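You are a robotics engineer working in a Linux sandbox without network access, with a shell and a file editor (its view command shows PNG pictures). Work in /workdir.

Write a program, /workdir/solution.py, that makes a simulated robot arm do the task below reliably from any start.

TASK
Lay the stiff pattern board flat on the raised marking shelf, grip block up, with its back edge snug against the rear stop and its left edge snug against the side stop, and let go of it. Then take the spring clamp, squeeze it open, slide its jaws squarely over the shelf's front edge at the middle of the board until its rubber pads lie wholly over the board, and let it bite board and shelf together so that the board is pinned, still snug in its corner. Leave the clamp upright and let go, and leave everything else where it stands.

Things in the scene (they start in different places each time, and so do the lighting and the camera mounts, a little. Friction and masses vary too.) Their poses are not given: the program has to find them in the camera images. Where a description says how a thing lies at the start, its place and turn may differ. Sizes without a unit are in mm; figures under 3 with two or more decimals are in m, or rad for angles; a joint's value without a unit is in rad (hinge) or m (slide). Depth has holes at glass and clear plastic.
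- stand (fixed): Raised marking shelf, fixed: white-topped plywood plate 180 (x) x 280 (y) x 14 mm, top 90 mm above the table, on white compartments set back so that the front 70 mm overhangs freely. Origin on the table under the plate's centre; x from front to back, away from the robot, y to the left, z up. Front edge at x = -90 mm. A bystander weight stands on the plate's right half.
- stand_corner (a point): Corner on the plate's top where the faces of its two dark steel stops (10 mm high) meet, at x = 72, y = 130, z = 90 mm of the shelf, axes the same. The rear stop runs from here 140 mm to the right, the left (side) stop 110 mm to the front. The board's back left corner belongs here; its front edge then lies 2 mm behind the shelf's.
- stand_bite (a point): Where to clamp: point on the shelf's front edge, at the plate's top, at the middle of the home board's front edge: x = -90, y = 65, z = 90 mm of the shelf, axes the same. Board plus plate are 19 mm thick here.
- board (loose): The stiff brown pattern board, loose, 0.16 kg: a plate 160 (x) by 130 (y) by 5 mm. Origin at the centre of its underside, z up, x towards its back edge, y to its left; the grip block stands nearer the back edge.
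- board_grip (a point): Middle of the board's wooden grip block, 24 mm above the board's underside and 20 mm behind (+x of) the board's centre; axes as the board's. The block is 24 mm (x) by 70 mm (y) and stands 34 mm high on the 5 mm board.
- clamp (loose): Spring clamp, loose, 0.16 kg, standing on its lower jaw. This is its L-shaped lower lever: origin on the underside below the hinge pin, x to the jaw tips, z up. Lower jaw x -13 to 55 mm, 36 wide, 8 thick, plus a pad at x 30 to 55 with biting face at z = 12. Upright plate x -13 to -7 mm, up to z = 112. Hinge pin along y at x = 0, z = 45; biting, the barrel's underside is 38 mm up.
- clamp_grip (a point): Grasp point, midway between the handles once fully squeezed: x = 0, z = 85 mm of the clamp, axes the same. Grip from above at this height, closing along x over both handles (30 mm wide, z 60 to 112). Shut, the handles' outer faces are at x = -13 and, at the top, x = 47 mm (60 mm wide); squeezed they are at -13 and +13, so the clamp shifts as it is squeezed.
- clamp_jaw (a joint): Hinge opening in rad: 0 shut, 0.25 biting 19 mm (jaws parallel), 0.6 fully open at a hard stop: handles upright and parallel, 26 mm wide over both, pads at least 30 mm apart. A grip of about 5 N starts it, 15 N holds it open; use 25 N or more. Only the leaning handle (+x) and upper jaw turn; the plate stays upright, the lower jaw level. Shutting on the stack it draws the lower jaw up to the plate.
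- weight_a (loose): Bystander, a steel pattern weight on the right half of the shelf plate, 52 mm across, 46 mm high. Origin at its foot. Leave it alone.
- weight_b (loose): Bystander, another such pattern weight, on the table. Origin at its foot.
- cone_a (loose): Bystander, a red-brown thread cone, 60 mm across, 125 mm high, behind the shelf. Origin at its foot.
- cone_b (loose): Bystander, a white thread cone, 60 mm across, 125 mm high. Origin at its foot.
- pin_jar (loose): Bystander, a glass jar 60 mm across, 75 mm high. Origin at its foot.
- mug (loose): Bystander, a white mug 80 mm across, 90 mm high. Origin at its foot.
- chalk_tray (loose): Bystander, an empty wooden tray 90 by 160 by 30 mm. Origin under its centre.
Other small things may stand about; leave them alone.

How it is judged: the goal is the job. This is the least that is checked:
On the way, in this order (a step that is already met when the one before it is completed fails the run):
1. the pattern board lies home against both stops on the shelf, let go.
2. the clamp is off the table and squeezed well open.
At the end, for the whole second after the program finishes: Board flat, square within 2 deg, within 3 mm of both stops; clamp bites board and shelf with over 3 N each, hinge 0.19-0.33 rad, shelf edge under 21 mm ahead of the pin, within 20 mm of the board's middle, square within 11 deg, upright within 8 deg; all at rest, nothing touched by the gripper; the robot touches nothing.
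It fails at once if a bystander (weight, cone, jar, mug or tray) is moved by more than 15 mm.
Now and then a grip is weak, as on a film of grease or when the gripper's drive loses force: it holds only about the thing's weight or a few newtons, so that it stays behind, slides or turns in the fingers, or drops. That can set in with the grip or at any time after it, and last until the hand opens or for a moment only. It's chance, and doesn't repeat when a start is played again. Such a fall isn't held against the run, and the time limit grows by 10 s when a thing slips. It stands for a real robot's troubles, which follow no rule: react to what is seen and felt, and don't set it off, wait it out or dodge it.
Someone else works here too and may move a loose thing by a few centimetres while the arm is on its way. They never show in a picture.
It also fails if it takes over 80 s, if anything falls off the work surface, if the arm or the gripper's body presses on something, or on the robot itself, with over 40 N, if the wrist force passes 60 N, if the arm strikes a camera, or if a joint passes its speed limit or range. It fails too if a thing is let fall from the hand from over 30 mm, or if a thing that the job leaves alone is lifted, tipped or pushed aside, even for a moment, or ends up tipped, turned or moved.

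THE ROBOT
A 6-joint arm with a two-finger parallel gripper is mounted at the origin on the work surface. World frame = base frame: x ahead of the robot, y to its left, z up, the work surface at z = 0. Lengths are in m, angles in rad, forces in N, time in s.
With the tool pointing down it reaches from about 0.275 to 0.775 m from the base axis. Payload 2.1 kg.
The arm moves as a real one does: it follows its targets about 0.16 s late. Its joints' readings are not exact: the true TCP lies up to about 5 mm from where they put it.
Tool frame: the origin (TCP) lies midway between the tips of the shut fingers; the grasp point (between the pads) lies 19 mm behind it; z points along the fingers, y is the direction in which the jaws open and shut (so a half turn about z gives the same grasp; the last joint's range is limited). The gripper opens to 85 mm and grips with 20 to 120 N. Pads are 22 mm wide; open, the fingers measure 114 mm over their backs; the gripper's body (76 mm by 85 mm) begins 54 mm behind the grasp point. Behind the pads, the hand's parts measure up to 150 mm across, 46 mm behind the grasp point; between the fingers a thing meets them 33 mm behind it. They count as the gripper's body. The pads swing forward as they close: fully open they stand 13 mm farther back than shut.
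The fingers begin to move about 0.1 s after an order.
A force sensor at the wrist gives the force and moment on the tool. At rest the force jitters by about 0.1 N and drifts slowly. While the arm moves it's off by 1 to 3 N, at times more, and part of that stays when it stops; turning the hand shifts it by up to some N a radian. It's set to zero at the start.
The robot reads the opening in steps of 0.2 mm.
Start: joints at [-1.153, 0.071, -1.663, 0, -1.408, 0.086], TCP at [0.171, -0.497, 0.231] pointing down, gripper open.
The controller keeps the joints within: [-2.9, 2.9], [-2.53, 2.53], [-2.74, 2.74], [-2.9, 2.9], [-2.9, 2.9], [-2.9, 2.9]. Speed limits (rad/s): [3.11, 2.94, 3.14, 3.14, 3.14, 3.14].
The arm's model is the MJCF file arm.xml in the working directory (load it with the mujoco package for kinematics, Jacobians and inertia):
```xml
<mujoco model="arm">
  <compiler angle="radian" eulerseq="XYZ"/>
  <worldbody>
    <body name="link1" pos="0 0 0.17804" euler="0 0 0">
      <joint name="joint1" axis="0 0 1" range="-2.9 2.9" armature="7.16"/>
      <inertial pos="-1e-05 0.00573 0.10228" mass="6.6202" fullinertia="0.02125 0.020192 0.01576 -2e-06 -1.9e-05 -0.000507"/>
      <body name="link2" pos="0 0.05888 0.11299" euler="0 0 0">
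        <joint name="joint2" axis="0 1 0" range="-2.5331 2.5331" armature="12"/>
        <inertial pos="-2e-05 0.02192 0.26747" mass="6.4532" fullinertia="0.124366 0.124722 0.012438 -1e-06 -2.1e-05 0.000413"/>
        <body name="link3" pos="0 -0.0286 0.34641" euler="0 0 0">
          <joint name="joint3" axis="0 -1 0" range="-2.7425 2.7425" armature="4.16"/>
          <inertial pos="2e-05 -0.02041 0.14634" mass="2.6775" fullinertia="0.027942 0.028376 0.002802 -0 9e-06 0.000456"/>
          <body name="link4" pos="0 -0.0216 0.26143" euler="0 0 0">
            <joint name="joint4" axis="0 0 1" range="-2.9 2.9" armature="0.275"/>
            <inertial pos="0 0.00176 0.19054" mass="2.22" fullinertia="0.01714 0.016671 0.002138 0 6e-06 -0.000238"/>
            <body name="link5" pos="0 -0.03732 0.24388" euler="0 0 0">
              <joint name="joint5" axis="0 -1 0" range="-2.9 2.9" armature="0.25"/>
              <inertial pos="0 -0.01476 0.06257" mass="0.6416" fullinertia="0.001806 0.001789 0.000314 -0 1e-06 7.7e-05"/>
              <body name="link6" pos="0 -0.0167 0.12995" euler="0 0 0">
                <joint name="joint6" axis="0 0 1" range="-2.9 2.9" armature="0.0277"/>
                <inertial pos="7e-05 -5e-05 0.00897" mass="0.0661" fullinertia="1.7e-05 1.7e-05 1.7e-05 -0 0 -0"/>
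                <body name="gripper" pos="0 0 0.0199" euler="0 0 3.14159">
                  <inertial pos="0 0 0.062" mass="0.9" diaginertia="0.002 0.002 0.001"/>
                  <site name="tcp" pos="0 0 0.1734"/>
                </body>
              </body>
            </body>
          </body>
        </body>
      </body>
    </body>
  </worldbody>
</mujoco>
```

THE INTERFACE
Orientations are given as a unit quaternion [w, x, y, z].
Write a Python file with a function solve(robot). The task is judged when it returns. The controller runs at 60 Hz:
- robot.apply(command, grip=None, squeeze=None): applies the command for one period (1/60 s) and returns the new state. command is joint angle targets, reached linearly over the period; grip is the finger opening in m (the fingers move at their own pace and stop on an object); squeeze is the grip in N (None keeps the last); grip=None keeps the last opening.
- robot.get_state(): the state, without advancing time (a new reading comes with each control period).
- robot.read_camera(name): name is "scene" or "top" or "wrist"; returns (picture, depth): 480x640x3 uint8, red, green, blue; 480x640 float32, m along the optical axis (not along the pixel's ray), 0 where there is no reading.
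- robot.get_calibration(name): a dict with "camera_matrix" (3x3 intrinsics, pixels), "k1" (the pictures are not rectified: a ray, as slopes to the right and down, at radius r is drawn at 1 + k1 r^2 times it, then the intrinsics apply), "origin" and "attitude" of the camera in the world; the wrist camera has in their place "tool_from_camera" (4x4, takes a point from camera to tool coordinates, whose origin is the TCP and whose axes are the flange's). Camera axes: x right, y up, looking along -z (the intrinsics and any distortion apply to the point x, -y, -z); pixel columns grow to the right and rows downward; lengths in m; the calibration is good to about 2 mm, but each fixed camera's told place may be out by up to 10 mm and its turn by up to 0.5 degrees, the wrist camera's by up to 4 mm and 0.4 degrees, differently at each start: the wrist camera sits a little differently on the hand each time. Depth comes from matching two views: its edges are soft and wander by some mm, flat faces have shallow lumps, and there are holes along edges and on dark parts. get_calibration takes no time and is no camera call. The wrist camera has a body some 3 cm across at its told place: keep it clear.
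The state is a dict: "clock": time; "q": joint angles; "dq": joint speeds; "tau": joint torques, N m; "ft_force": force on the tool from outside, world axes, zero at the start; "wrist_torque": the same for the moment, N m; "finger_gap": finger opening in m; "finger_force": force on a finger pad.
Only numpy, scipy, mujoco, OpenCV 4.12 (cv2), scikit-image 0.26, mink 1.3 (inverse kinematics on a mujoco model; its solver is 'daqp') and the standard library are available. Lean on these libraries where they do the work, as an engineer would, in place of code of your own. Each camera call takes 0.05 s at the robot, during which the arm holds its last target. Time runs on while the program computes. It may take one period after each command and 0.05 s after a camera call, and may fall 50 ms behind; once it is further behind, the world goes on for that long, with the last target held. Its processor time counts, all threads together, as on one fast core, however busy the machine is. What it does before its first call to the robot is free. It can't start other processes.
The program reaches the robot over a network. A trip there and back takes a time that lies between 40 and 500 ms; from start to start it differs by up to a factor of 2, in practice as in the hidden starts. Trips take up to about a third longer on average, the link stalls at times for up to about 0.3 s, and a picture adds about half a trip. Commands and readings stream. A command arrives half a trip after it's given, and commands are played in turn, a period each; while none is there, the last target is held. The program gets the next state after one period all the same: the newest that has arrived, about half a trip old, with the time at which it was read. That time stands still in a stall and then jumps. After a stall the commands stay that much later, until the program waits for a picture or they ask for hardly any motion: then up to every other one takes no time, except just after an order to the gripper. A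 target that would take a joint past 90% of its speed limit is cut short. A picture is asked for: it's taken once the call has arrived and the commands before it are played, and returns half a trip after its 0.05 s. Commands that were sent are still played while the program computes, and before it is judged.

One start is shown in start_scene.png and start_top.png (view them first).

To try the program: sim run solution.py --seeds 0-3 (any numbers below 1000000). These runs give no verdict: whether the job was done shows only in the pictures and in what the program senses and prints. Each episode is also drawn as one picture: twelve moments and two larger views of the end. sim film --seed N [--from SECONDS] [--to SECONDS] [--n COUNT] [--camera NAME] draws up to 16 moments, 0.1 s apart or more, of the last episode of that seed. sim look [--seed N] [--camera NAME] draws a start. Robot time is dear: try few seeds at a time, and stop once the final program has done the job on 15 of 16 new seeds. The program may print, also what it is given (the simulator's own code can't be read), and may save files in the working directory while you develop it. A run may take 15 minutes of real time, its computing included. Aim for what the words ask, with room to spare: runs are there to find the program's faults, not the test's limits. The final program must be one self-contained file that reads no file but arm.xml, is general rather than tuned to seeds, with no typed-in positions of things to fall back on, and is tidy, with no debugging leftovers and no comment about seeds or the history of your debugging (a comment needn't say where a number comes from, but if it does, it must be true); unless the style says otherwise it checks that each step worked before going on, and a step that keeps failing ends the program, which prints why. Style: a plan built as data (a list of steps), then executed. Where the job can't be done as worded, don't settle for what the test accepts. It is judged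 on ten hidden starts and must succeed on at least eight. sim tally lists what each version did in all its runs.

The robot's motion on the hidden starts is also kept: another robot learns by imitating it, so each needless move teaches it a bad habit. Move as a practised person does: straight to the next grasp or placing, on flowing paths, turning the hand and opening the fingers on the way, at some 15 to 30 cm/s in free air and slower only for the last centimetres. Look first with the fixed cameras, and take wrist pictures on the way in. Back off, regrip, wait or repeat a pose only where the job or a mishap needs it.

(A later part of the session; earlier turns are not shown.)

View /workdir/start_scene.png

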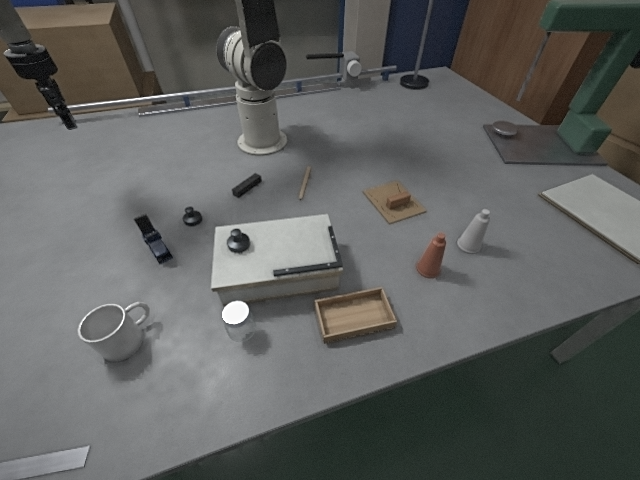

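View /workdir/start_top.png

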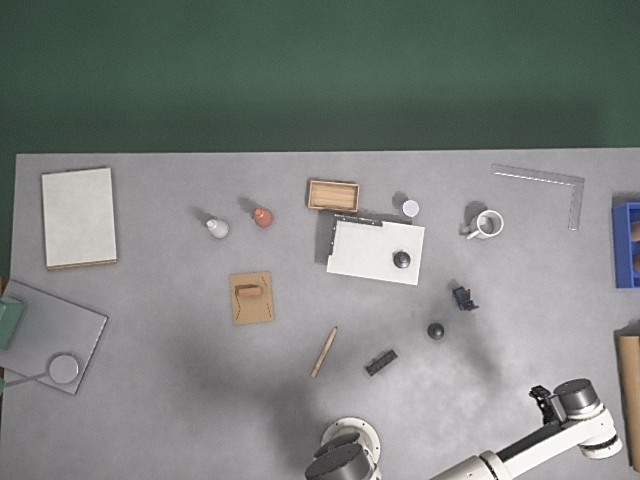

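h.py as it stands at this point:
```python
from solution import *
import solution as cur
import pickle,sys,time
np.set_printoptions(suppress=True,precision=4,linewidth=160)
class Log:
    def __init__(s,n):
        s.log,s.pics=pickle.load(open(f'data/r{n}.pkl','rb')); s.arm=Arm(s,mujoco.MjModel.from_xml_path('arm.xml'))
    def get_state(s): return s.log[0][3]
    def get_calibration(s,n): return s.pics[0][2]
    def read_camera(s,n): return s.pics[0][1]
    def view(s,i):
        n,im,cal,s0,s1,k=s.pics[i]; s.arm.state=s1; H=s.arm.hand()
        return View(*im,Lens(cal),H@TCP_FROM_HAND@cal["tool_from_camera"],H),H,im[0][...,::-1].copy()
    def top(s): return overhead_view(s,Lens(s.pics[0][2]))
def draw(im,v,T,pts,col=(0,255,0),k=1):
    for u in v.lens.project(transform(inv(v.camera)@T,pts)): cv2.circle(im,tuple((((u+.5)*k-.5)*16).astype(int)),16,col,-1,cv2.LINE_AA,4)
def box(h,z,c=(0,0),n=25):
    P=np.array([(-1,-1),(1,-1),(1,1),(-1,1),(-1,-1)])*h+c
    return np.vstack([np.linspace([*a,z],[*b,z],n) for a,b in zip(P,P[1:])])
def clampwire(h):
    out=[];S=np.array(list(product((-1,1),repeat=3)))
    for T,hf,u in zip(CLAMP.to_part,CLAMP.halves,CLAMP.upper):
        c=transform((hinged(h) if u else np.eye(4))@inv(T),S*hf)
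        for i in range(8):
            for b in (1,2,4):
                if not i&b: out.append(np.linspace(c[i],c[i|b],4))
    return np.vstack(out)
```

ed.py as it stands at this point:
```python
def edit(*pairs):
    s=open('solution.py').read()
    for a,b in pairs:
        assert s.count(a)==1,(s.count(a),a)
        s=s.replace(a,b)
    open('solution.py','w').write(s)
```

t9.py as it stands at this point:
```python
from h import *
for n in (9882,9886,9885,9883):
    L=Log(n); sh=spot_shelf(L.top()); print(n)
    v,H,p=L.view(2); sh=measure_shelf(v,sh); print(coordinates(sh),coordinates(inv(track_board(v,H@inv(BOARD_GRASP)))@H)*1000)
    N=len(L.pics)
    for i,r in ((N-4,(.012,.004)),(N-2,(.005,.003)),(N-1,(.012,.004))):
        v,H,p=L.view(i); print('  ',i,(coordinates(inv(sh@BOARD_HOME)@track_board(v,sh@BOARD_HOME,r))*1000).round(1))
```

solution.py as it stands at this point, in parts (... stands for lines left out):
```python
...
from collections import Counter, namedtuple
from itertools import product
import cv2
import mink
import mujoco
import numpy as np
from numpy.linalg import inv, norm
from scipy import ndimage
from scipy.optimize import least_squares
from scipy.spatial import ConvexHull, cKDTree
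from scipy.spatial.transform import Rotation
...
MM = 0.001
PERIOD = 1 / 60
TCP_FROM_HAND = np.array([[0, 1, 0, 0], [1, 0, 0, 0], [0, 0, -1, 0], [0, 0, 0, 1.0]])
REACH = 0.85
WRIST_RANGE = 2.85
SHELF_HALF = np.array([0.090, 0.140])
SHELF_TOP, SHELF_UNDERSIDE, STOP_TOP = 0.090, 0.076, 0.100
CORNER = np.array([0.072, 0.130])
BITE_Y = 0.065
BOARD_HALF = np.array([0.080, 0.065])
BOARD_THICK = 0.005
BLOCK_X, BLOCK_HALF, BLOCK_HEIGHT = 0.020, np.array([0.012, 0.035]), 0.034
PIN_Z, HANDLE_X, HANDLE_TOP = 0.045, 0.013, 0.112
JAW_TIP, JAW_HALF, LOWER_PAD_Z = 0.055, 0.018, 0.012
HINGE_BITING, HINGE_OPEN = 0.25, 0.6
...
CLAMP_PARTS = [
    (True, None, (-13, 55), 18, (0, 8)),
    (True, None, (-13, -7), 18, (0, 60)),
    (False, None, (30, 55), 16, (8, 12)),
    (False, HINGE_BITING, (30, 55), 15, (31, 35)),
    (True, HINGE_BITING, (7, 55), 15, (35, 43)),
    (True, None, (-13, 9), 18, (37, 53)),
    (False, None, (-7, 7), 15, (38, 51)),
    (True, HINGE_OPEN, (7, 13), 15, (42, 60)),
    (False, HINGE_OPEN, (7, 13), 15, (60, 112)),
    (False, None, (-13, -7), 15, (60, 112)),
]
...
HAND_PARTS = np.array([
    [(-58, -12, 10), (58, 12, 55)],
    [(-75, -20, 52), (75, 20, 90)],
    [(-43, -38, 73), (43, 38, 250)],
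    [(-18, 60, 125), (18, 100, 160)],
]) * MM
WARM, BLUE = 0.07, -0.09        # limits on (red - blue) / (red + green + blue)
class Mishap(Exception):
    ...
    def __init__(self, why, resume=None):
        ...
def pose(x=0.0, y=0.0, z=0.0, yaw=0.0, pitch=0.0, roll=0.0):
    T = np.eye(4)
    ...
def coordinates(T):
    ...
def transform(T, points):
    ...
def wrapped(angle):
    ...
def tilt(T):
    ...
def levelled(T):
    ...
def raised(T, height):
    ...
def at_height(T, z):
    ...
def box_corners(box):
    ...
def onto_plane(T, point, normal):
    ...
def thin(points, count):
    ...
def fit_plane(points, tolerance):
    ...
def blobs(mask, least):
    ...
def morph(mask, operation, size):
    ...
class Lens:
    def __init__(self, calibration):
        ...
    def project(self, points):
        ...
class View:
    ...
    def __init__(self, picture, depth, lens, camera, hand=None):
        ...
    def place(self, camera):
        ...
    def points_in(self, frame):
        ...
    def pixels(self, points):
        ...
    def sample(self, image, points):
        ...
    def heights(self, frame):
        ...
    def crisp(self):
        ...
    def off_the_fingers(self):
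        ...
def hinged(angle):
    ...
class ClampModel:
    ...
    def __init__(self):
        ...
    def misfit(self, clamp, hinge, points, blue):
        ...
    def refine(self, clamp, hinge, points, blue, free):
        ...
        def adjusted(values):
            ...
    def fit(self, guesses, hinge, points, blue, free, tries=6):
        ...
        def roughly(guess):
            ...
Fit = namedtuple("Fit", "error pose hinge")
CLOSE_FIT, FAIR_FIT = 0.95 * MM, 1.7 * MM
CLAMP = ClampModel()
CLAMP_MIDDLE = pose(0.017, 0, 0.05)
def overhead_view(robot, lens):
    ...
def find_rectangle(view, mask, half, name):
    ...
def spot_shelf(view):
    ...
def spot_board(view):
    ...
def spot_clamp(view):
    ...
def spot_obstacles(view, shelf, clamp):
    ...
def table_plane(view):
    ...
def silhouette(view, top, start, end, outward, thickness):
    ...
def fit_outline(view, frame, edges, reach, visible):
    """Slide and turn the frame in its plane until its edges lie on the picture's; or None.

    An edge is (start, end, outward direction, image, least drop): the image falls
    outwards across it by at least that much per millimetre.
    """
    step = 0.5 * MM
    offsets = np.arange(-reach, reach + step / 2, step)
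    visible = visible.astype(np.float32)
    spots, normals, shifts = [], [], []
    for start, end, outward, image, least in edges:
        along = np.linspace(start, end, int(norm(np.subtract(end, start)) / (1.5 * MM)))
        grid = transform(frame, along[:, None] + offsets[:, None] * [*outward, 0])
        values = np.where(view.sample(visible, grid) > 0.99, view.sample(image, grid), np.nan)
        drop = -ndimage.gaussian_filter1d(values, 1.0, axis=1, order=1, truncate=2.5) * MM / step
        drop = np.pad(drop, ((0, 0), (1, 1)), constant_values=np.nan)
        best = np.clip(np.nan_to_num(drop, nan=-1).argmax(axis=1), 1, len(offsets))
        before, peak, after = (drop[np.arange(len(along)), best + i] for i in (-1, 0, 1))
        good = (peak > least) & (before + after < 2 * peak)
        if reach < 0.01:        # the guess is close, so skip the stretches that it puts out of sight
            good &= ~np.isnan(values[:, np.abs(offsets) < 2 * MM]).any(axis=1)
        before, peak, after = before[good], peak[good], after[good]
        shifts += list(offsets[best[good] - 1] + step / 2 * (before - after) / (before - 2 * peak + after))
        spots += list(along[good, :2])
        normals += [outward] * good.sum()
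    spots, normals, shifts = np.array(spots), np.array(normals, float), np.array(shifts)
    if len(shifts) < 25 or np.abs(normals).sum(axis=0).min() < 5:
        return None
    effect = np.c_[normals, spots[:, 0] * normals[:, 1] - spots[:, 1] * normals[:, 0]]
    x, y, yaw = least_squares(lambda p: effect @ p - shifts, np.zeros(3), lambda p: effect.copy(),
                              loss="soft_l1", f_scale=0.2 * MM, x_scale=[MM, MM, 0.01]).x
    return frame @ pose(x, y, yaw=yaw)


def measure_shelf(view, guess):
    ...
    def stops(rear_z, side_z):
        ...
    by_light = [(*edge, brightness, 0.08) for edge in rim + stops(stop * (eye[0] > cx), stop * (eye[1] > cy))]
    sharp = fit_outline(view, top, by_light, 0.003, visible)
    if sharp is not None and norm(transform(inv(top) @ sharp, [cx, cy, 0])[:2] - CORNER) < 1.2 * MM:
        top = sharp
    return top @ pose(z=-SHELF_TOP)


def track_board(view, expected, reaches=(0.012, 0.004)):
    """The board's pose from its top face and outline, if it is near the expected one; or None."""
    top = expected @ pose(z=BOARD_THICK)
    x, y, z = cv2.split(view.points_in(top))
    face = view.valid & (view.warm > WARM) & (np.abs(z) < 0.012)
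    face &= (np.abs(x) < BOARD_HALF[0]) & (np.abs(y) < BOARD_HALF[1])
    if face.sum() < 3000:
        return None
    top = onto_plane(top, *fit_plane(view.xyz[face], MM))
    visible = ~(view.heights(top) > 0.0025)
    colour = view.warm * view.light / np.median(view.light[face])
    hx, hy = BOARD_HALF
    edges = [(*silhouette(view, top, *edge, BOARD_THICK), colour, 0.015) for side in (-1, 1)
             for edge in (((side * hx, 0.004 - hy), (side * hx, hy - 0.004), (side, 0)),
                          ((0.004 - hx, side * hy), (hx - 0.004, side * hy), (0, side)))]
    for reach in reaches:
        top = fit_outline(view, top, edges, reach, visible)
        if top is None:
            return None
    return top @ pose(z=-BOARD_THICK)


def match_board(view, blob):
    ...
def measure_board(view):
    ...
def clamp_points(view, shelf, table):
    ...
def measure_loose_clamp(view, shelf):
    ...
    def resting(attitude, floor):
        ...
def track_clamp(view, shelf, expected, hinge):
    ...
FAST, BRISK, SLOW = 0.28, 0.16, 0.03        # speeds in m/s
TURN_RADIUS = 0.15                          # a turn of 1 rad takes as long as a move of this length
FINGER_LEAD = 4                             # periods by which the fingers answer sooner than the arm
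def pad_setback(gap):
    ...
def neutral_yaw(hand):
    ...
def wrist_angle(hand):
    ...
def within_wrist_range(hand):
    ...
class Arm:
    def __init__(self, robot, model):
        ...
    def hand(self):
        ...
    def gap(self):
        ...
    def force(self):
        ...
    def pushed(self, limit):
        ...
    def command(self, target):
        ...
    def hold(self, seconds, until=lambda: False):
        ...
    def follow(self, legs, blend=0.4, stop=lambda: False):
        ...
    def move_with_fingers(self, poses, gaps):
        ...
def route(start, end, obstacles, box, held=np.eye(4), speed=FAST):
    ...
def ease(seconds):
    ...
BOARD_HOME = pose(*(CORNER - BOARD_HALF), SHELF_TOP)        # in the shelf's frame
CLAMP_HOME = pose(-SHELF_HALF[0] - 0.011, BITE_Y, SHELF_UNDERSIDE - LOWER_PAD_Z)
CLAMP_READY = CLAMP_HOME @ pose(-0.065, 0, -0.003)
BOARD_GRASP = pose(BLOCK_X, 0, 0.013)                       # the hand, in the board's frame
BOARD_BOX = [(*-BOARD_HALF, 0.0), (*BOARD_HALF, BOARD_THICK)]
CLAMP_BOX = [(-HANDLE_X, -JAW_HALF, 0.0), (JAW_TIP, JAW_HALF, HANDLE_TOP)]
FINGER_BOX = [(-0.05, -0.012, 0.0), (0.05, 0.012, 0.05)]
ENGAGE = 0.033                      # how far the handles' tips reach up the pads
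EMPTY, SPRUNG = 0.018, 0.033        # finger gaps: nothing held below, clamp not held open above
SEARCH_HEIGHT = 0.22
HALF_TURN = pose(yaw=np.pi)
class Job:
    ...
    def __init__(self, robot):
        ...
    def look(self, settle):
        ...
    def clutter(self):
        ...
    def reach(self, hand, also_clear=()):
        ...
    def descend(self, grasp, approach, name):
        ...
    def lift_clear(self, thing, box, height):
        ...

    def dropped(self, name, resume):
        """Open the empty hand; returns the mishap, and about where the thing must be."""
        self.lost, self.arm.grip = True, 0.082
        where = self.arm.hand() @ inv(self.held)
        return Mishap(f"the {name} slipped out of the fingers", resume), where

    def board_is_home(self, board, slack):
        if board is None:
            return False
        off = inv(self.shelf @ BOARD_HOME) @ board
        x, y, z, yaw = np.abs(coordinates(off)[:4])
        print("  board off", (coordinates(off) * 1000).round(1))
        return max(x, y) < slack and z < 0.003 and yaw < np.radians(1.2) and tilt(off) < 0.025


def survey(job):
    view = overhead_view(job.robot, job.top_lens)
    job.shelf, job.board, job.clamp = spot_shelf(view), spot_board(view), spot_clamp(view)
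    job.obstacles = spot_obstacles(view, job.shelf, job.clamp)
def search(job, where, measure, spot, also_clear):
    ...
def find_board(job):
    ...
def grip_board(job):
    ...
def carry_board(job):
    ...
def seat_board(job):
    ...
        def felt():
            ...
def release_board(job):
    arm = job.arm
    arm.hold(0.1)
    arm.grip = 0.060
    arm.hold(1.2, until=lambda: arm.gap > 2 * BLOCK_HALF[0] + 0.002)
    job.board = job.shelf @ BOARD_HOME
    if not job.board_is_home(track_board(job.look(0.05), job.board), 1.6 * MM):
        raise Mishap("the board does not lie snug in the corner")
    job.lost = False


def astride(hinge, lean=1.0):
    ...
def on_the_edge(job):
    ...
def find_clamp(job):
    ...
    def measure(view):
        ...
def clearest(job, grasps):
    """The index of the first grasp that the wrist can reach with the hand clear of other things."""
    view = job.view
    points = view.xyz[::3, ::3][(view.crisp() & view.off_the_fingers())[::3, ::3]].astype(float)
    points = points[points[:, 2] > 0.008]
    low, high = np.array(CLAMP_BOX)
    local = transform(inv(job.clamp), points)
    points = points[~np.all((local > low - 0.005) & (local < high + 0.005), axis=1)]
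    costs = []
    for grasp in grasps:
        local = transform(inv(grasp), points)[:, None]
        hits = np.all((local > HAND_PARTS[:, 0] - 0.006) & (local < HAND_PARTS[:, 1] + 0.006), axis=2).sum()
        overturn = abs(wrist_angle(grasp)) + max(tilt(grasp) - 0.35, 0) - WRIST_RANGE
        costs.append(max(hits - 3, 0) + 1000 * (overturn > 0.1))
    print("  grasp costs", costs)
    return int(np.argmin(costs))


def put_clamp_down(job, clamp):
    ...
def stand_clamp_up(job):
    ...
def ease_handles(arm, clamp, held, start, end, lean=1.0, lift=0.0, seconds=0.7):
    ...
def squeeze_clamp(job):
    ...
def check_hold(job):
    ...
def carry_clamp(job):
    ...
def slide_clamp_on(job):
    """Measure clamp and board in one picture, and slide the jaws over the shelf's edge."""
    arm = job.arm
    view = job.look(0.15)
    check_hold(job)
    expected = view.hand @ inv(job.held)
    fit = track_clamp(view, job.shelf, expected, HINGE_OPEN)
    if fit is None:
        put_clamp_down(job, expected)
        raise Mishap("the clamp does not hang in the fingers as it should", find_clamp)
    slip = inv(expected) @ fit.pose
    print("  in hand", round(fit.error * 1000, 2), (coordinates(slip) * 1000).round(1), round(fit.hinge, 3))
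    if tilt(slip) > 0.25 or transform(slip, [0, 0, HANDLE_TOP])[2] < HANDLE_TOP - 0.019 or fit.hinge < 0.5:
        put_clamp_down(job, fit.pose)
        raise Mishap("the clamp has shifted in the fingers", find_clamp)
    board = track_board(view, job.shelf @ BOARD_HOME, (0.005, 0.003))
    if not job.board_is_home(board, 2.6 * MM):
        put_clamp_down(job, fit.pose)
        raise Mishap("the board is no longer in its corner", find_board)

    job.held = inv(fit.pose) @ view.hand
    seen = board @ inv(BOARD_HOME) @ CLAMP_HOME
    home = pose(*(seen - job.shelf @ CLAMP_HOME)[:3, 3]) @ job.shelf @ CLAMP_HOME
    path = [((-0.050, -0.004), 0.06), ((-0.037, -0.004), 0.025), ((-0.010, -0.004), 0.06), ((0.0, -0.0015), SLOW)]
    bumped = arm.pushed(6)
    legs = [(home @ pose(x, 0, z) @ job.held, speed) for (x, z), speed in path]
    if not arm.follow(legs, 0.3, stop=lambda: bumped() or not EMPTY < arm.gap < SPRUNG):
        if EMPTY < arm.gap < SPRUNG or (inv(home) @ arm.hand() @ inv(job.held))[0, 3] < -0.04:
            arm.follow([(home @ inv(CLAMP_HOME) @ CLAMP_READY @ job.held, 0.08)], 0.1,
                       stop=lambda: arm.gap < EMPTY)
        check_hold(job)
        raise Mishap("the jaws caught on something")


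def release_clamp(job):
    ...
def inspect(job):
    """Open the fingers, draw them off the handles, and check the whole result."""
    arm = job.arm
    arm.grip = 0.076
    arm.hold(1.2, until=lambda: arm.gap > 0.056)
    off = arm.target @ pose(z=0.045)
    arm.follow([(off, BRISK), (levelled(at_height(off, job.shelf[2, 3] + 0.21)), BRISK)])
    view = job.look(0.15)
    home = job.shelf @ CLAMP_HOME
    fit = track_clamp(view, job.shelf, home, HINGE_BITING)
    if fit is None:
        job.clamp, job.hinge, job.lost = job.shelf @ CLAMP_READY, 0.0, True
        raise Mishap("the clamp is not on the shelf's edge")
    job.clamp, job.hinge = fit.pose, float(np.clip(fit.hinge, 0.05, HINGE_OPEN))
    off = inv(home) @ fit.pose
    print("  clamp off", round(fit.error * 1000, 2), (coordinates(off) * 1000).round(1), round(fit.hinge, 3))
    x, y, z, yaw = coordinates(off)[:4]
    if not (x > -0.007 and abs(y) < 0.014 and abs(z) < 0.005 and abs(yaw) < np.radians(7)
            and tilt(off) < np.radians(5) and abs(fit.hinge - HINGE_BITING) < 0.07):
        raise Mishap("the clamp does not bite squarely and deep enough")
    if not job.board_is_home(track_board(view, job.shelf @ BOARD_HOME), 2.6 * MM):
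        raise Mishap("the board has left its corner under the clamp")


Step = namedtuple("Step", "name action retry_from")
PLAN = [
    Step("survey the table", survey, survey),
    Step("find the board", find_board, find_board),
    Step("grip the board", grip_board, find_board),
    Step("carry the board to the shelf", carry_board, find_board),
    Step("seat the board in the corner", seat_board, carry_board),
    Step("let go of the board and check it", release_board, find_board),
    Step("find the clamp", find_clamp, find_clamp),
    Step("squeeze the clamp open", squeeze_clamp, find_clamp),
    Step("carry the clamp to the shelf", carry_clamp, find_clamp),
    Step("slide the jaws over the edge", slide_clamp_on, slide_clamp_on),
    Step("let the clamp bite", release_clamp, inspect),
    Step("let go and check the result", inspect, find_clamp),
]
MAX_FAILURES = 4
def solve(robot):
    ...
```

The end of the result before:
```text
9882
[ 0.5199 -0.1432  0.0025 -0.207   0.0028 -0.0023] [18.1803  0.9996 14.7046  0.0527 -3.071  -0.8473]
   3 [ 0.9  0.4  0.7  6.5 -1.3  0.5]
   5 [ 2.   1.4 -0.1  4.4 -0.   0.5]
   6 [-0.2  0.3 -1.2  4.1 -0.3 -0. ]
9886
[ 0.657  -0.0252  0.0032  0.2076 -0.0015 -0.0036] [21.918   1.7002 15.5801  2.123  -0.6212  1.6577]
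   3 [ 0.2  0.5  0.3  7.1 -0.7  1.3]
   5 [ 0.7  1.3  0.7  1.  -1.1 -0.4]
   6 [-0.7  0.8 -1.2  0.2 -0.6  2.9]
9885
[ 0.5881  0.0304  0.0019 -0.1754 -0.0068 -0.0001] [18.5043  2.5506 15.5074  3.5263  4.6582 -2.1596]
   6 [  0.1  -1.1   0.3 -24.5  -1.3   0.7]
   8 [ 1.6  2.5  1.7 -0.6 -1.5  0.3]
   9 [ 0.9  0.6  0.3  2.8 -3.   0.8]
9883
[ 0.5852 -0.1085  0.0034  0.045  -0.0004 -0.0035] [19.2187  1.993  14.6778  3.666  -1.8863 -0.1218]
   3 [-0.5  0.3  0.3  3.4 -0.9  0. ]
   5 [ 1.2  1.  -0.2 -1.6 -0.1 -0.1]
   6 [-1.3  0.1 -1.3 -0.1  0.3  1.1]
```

```bash
cd /workdir; cat > t10.py <<'E'
from h import *
out=[]
ls=cur.least_squares
def spy(*a,**k):
    import inspect
    f=inspect.currentframe().f_back.f_locals
    if 'spots' in f: spy.last=(f['frame'],f['spots'],f['normals'],f['shifts'])
    return ls(*a,**k)
cur.least_squares=spy
for n,i in ((9885,6),(9882,3),(9886,3),(9883,6)):
    L=Log(n); sh=spot_shelf(L.top())
    v,H,p=L.view(2); sh=measure_shelf(v,sh)
    v,H,p=L.view(i); b=track_board(v,sh@BOARD_HOME); p=cv2.resize(p,None,fx=2,fy=2,interpolation=cv2.INTER_CUBIC)
    F,s,nr,d=spy.last
    draw(p,v,F,np.c_[s+nr*d[:,None],0*d],(0,255,0),2)
    for e in ((1,0),(-1,0),(0,1),(0,-1)):
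        m=(nr==e).all(1); print(n,e,m.sum(),(d[m]*1000).round(1)[::4])
    out.append(p[200:960,100:1200])
cv2.imwrite('pics/a.png',np.vstack([np.hstack(out[:2]),np.hstack(out[2:])]))
E
python t10.py
```

View /workdir/pics/a.png

```text
9885 (1, 0) 0 []
9885 (-1, 0) 63 [-1.3 -1.1 -0.9 -0.7 -0.5 -0.3 -0.2 -0.1  0.1  0.2  0.4  0.5  0.7  0.9  1.   1.1]
9885 (0, 1) 69 [ 0.1  0.3  0.4  0.6  0.8  0.9  0.9 -1.6 -1.3 -1.1 -1.  -0.7 -0.7 -0.5 -0.1  0.   0.   0.5]
9885 (0, -1) 27 [-2.8 -2.8 -2.9 -3.1 -3.3 -3.3 -3.3]
9882 (1, 0) 1 [0.7]
9882 (-1, 0) 63 [ 0.1  0.1  0.1  0.1  0.   0.   0.  -0.   0.   0.  -0.1 -0.1 -0.1 -0.1 -0.2 -0.1]
9882 (0, 1) 29 [-0.  -0.1 -0.1 -0.1 -0.1 -0.1 -0.1 -0.3]
9882 (0, -1) 32 [-0.2 -0.2 -0.2 -0.2 -0.1 -0.1 -0.1 -0.2]
9886 (1, 0) 0 []
9886 (-1, 0) 62 [ 0.4  0.4  0.3  0.3  0.2  0.1  0.1 -0.   0.  -0.1 -0.1 -0.2 -0.3 -0.4 -0.4 -0.4]
9886 (0, 1) 28 [-0.1 -0.1 -0.1 -0.2 -0.2 -0.3 -0.3]
9886 (0, -1) 28 [-0.6 -0.6 -0.5 -0.4 -0.1 -0.  -0.1]
9883 (1, 0) 26 [ 0.2 -0.9 -0.4 -0.7 -0.4 -0.8 -0.3]
9883 (-1, 0) 50 [-0.  -0.1 -0.1  0.1 -0.1 -0.1  0.1 -0.1 -0.  -0.  -0.1 -0.2 -0.1]
9883 (0, 1) 31 [-0.2 -0.2 -0.2 -0.1 -0.1 -0.2 -0.  -0.2]
9883 (0, -1) 85 [ 0.1  0.1  0.2 -0.2 -0.3  0.  -0.4 -0.6 -0.2 -0.1  0.1 -0.4 -0.6  0.2 -0.   0.3 -0.7 -0.4 -0.6 -0.1 -0.4  0.3]
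```

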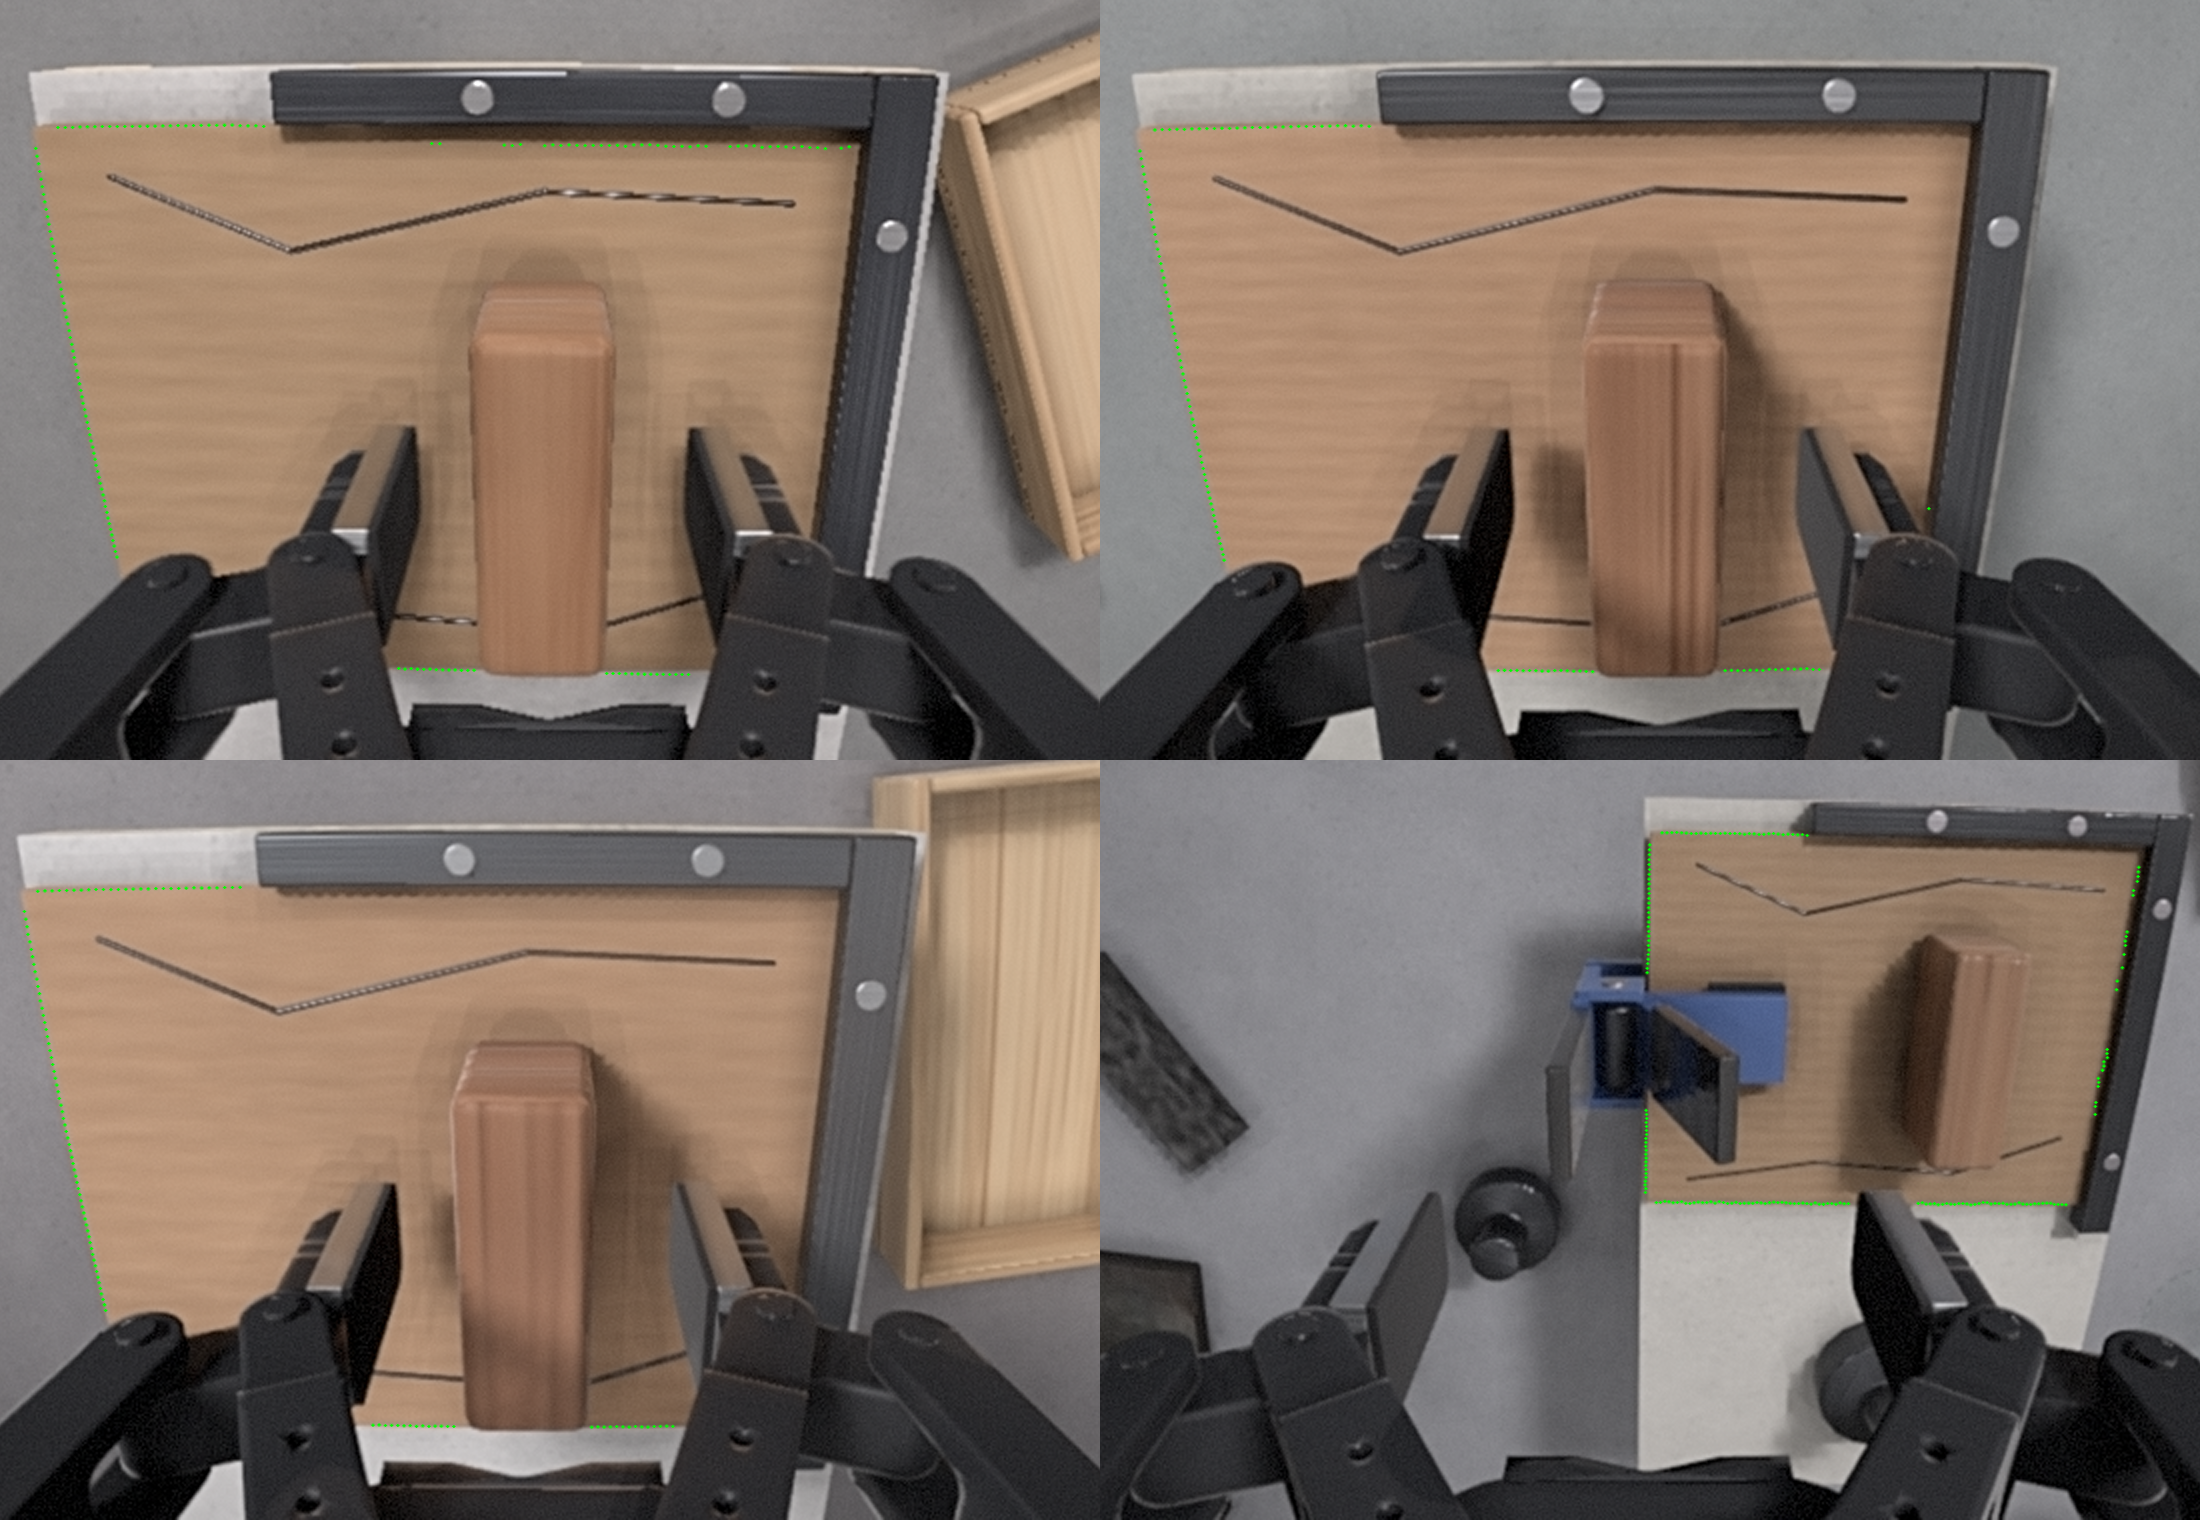

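```bash
cd /workdir; python - <<'E'
from ed import edit
edit(("if reach < 0.01:        #","if reach < 0.02:        #"),
("visible = ~(view.heights(top) > 0.0025)","visible = ~morph(morph(view.heights(top) > 0.0025, cv2.MORPH_OPEN, 3), cv2.MORPH_DILATE, 11)"),
("def track_board(view, expected, reaches=(0.012, 0.004)):",'''def track_shelf(view, shelf):
    """The shelf's pose by the stretches of its rim that the seated board leaves bare."""
    top = shelf @ pose(z=SHELF_TOP)
    (front, left), (cx, cy) = SHELF_HALF * [-1, 1], CORNER
    rim = [((front, 0.01 - left), (front, cy - 2 * BOARD_HALF[1] - 0.006), (-1, 0)),
           ((front, cy + 0.001), (front, left - 0.001), (-1, 0)),
           ((front + 0.003, left), (cx - 0.115, left), (0, 1))]
    brightness = np.log(view.light)
    edges = [(*silhouette(view, top, *edge, SHELF_TOP - SHELF_UNDERSIDE), brightness, 0.04) for edge in rim]
    found = fit_outline(view, top, edges, 0.004, ~(view.heights(top) > 0.008))
    return shelf if found is None else found @ pose(z=-SHELF_TOP)


def track_board(view, expected, reaches=(0.012, 0.004)):'''),
('''    def board_is_home(self, board, slack):
        if board is None:
            return False
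        off = inv(self.shelf @ BOARD_HOME) @ board
        x, y, z, yaw = np.abs(coordinates(off)[:4])
        print("  board off", (coordinates(off) * 1000).round(1))
        return max(x, y) < slack and z < 0.003 and yaw < np.radians(1.2) and tilt(off) < 0.025
''','''
def is_home(board, shelf, slack):
    """Whether the board lies flat and square, at most `slack` from each stop."""
    if board is None:
        return False
    off = inv(shelf @ BOARD_HOME) @ board
    x, y, z, yaw = coordinates(off)[:4]
    print("  board off", (coordinates(off) * 1000).round(1))
    return (-slack < min(x, y) and max(x, y) < 0.005 and abs(z) < 0.004
            and abs(yaw) < np.radians(1.3) and tilt(off) < 0.025)
'''),
("job.board_is_home(track_board(job.look(0.05), job.board), 1.6 * MM)","is_home(track_board(job.look(0.05), job.board), job.shelf, 1.7 * MM)"),
("job.board_is_home(board, 2.6 * MM)","is_home(board, job.shelf, 4 * MM)"),
("job.board_is_home(track_board(view, job.shelf @ BOARD_HOME), 2.6 * MM)","is_home(track_board(view, job.shelf @ BOARD_HOME), track_shelf(view, job.shelf), 2.2 * MM)"),
('print("  grasp costs", costs)','print("  grasp costs", np.array(costs))'),
)
E
cat >> t9.py <<'E'
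    print('   rel',(coordinates(inv(track_shelf(v,sh)@BOARD_HOME)@track_board(v,sh@BOARD_HOME,r))*1000).round(1))
E
python t9.py
cat > inj.py <<'E'


_fault = __FAULT__
class Inj:
    """kind 'drop': open the fingers briefly; 'weak': hold them at a wide gap until the program opens them."""
    def __init__(s,r): s.r=r; s.n=None; s.done=False
    def __getattr__(s,k): return getattr(s.r,k)
    def apply(s,q,g=None,sq=None):
        step,delay,kind=_fault
        if s.n is None and _now[0]==step: s.n=0
        if s.n is not None and not s.done:
            s.n+=1; t=s.n/60-delay
            if t>0:
                if kind=='drop':
                    if t<(0.12 if 'board' in step else 0.32): g=0.08
                    else: s.done=True
                elif g>0.065: s.done=True
                else: g=0.062
        return s.r.apply(q,g,sq)
_now=[None]
def _wrap(step):
    def run(job): _now[0]=step.action.__name__; step.action(job)
    return run
import sys
def _trace(robot):
    orig=Arm.command
    def cmd(self,t):
        f=sys._getframe()
        while f.f_back.f_code.co_name!='solve': f=f.f_back
        _now[0]=f.f_code.co_name; orig(self,t)
    Arm.command=cmd
    _plain(Inj(robot))
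_plain=_solve; _solve=_trace
E
cat > fr.sh <<'E'
#!/bin/bash
# fr.sh seeds step delay kind
(cat solution.py rec.py; sed "s/__FAULT__/('$2',$3,'$4')/" inj.py) > fault.py; sim run fault.py --seeds $1
E
chmod +x fr.sh; cat solution.py rec.py > dev.py; sim run dev.py --seeds 10,11,14,15
```

```text
9882
[ 0.5199 -0.1432  0.0025 -0.207   0.0028 -0.0023] [18.1812  1.0088 14.7046  0.1004 -3.071  -0.8473]
   3 [ 0.9  0.4  0.7  6.6 -1.3  0.5]
   5 [ 2.   1.4 -0.1  4.8 -0.   0.5]
   6 [-0.2  0.3 -1.2  4.  -0.3 -0. ]
   rel [-0.1 -0.2 -1.2  1.  -0.3 -0. ]
9886
[ 0.657  -0.0252  0.0032  0.2076 -0.0015 -0.0036] [21.9136  1.7131 15.5801  2.2225 -0.6212  1.6577]
   3 [ 0.3  0.5  0.3  6.9 -0.7  1.3]
   5 [ 0.7  1.3  0.7  1.4 -1.1 -0.4]
   6 [-0.7  0.8 -1.2  0.1 -0.6  2.9]
   rel [ 0.2  0.5 -1.2  2.3 -0.6  2.9]
9885
[ 0.5881  0.0304  0.0019 -0.1754 -0.0068 -0.0001] [18.5074  2.564  15.5074  3.686   4.6582 -2.1596]
   6 [ 0.5  1.1  0.3  7.9 -1.4  0.6]
   8 [ 1.6  2.5  1.7 -0.1 -1.5  0.3]
   9 [ 0.9  0.6  0.3  2.7 -3.   0.8]
   rel [ 0.2  0.1  0.3  3.7 -3.   0.8]
9883
[ 0.5852 -0.1085  0.0034  0.045  -0.0004 -0.0035] [19.2154  2.003  14.6778  3.6567 -1.8863 -0.1218]
   3 [-0.4  0.3  0.3  3.2 -0.9  0. ]
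   5 [ 1.2  1.  -0.2 -1.3 -0.1 -0.1]
   6 [-1.2  0.1 -1.3 -0.3  0.3  1.1]
   rel [ 0.  -0.1 -1.3  1.9  0.3  1.1]
seed 10: ran (23.73 s, 0.28 s of it while the program computed)
  peaks (forces smoothed over 0.04 s; joint_speed as a share of its limit): {'wrist_N': 15.94, 'joint_speed': 0.29}
  printed:
      held [21.9  3.1 13.6  6.3 -1.5 -1.5]
      press [0.001 0.001] [-5.4 -2.8  5.7]
      board off [-0.1  0.3  0.6  0.9 -1.7  0.4]
      clamp 0.73 [ 0.558 -0.307  0.001 -0.012 -0.001 -0.004] 0.0
      grasp costs [0 0 0 0 0 0]
      in hand 0.66 [-1.5  3.3 -0.7 -4.5 20.9 -8.2] 0.618
      board off [1.1 2.9 1.  1.6 0.6 2.2]
      clamp off 0.74 [  1.1   1.3  -0.7  -3.2 -16.8   7.7] 0.229
      board off [ 0.2  0.1 -0.6 -0.2 -0.1 -2.4]
    22.3 s: the board is pinned in its corner.
    saved data/r13978.pkl
seed 11: ran (42.1 s, 0.72 s of it while the program computed)
  peaks (forces smoothed over 0.04 s; joint_speed as a share of its limit): {'wrist_N': 29.46, 'joint_speed': 0.43}
  printed:
      held [18.4  1.5 12.4  5.2  7.8  4.5]
      press [0.001 0.001] [-14.3  -4.    3.1]
      board off [-3.5 -1.3 -0.9  0.5  2.7  0. ]
    8.8 s, let go of the board and check it: the board does not lie snug in the corner
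      held [18.3 -1.  13.6 -0.7 11.2  1.1]
      press [0.001 0.001] [-4.9 -2.8  3.5]
      board off [-1.2 -0.5  0.4 -1.7 -1.3  0.9]
      clamp 0.75 [ 0.46   0.34  -0.002 -0.13  -0.009  0.001] 0.0
      grasp costs [0 0 0 0 0 0]
    23.9 s, slide the jaws over the edge: the clamp does not hang in the fingers as it should
      clamp 0.78 [ 0.439  0.076 -0.003 -0.22  -0.009 -0.003] 0.0
      grasp costs [0 0 0 0 0 0]
    31.4 s, slide the jaws over the edge: the clamp does not hang in the fingers as it should
      clamp 0.83 [ 0.44   0.077 -0.004 -0.206 -0.008 -0.004] 0.0
      grasp costs [0 0 0 0 0 0]
      in hand 1.59 [ -2.2   2.9   4.  -69.7   8.  -42.2] 0.756
      board off [ 0.8  0.2  1.9 -0.9  1.3 -2. ]
      clamp off 0.86 [ 4.9 -2.9 -0.9 43.2 31.9  6.6] 0.283
      board off [ 0.  -0.4 -0.7 -1.  -3.  -3.1]
    40.6 s: the board is pinned in its corner.
    saved data/r13980.pkl
seed 14: ran (21.07 s, 0.31 s of it while the program computed)
  peaks (forces smoothed over 0.04 s; joint_speed as a share of its limit): {'wrist_N': 12.17, 'joint_speed': 0.49}
  printed:
      held [18.3 -0.8 14.4  3.4 -1.7  1.9]
      press [0.001 0.001] [-4. -2.  2.]
      board off [ 0.2  0.1  0.3  6.2  0.2 -0.1]
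      clamp 0.74 [ 0.381  0.317  0.002 -0.672  0.002  0.003] 0.0
      grasp costs [   0    0    0 1000 1000 1000]
      in hand 0.65 [  0.5   1.    0.2 -12.8  -4.7   8.5] 0.583
      board off [0.8 1.8 0.5 9.8 0.8 1. ]
      clamp off 0.9 [ 2.7  0.8 -2.3 17.  15.6 22.7] 0.281
      board off [ 0.2  0.3 -1.6  1.4 -2.8 -1. ]
    19.6 s: the board is pinned in its corner.
    saved data/r13984.pkl
seed 15: ran (27.01 s, 0.38 s of it while the program computed)
  peaks (forces smoothed over 0.04 s; joint_speed as a share of its limit): {'wrist_N': 12.39, 'joint_speed': 0.42}
  printed:
      held [22.5 -0.7 14.9  8.  -1.   7.4]
      press [0.001 0.001] [-2.8 -2.4 11.5]
      board off [-2.5 -1.7  2.  12.5 -1.3 -1.2]
    8.6 s, let go of the board and check it: the board does not lie snug in the corner
      held [22.6  0.6 14.2  3.  -0.8  5. ]
      press [0.001 0.001] [-2.4 -6.   2.5]
      board off [ 1.2  0.9  0.2 10.7 -1.2  0.7]
      clamp 0.75 [ 0.379  0.461  0.006  0.247 -0.001 -0.005] 0.0
      grasp costs [0 0 0 0 0 0]
      in hand 0.73 [ -3.    1.1  -1.  -25.5  23.9  12.3] 0.621
      board off [ 0.9  1.8  0.3  9.4  1.2 -0.2]
      clamp off 0.92 [-0.6 -0.3 -0.6 10.3 -9.5 12.1] 0.244
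      board off [ 0.2  0.6 -0.2  0.9 -2.  -1.6]
    25.6 s: the board is pinned in its corner.
    saved data/r13982.pkl
seed 10 drawn, picture: /workdir/pics/film_21_10.png
seed 11 drawn, picture: /workdir/pics/film_21_11.png
seed 14 drawn, picture: /workdir/pics/film_21_14.png
seed 15 drawn, picture: /workdir/pics/film_21_15.png
4 run
```

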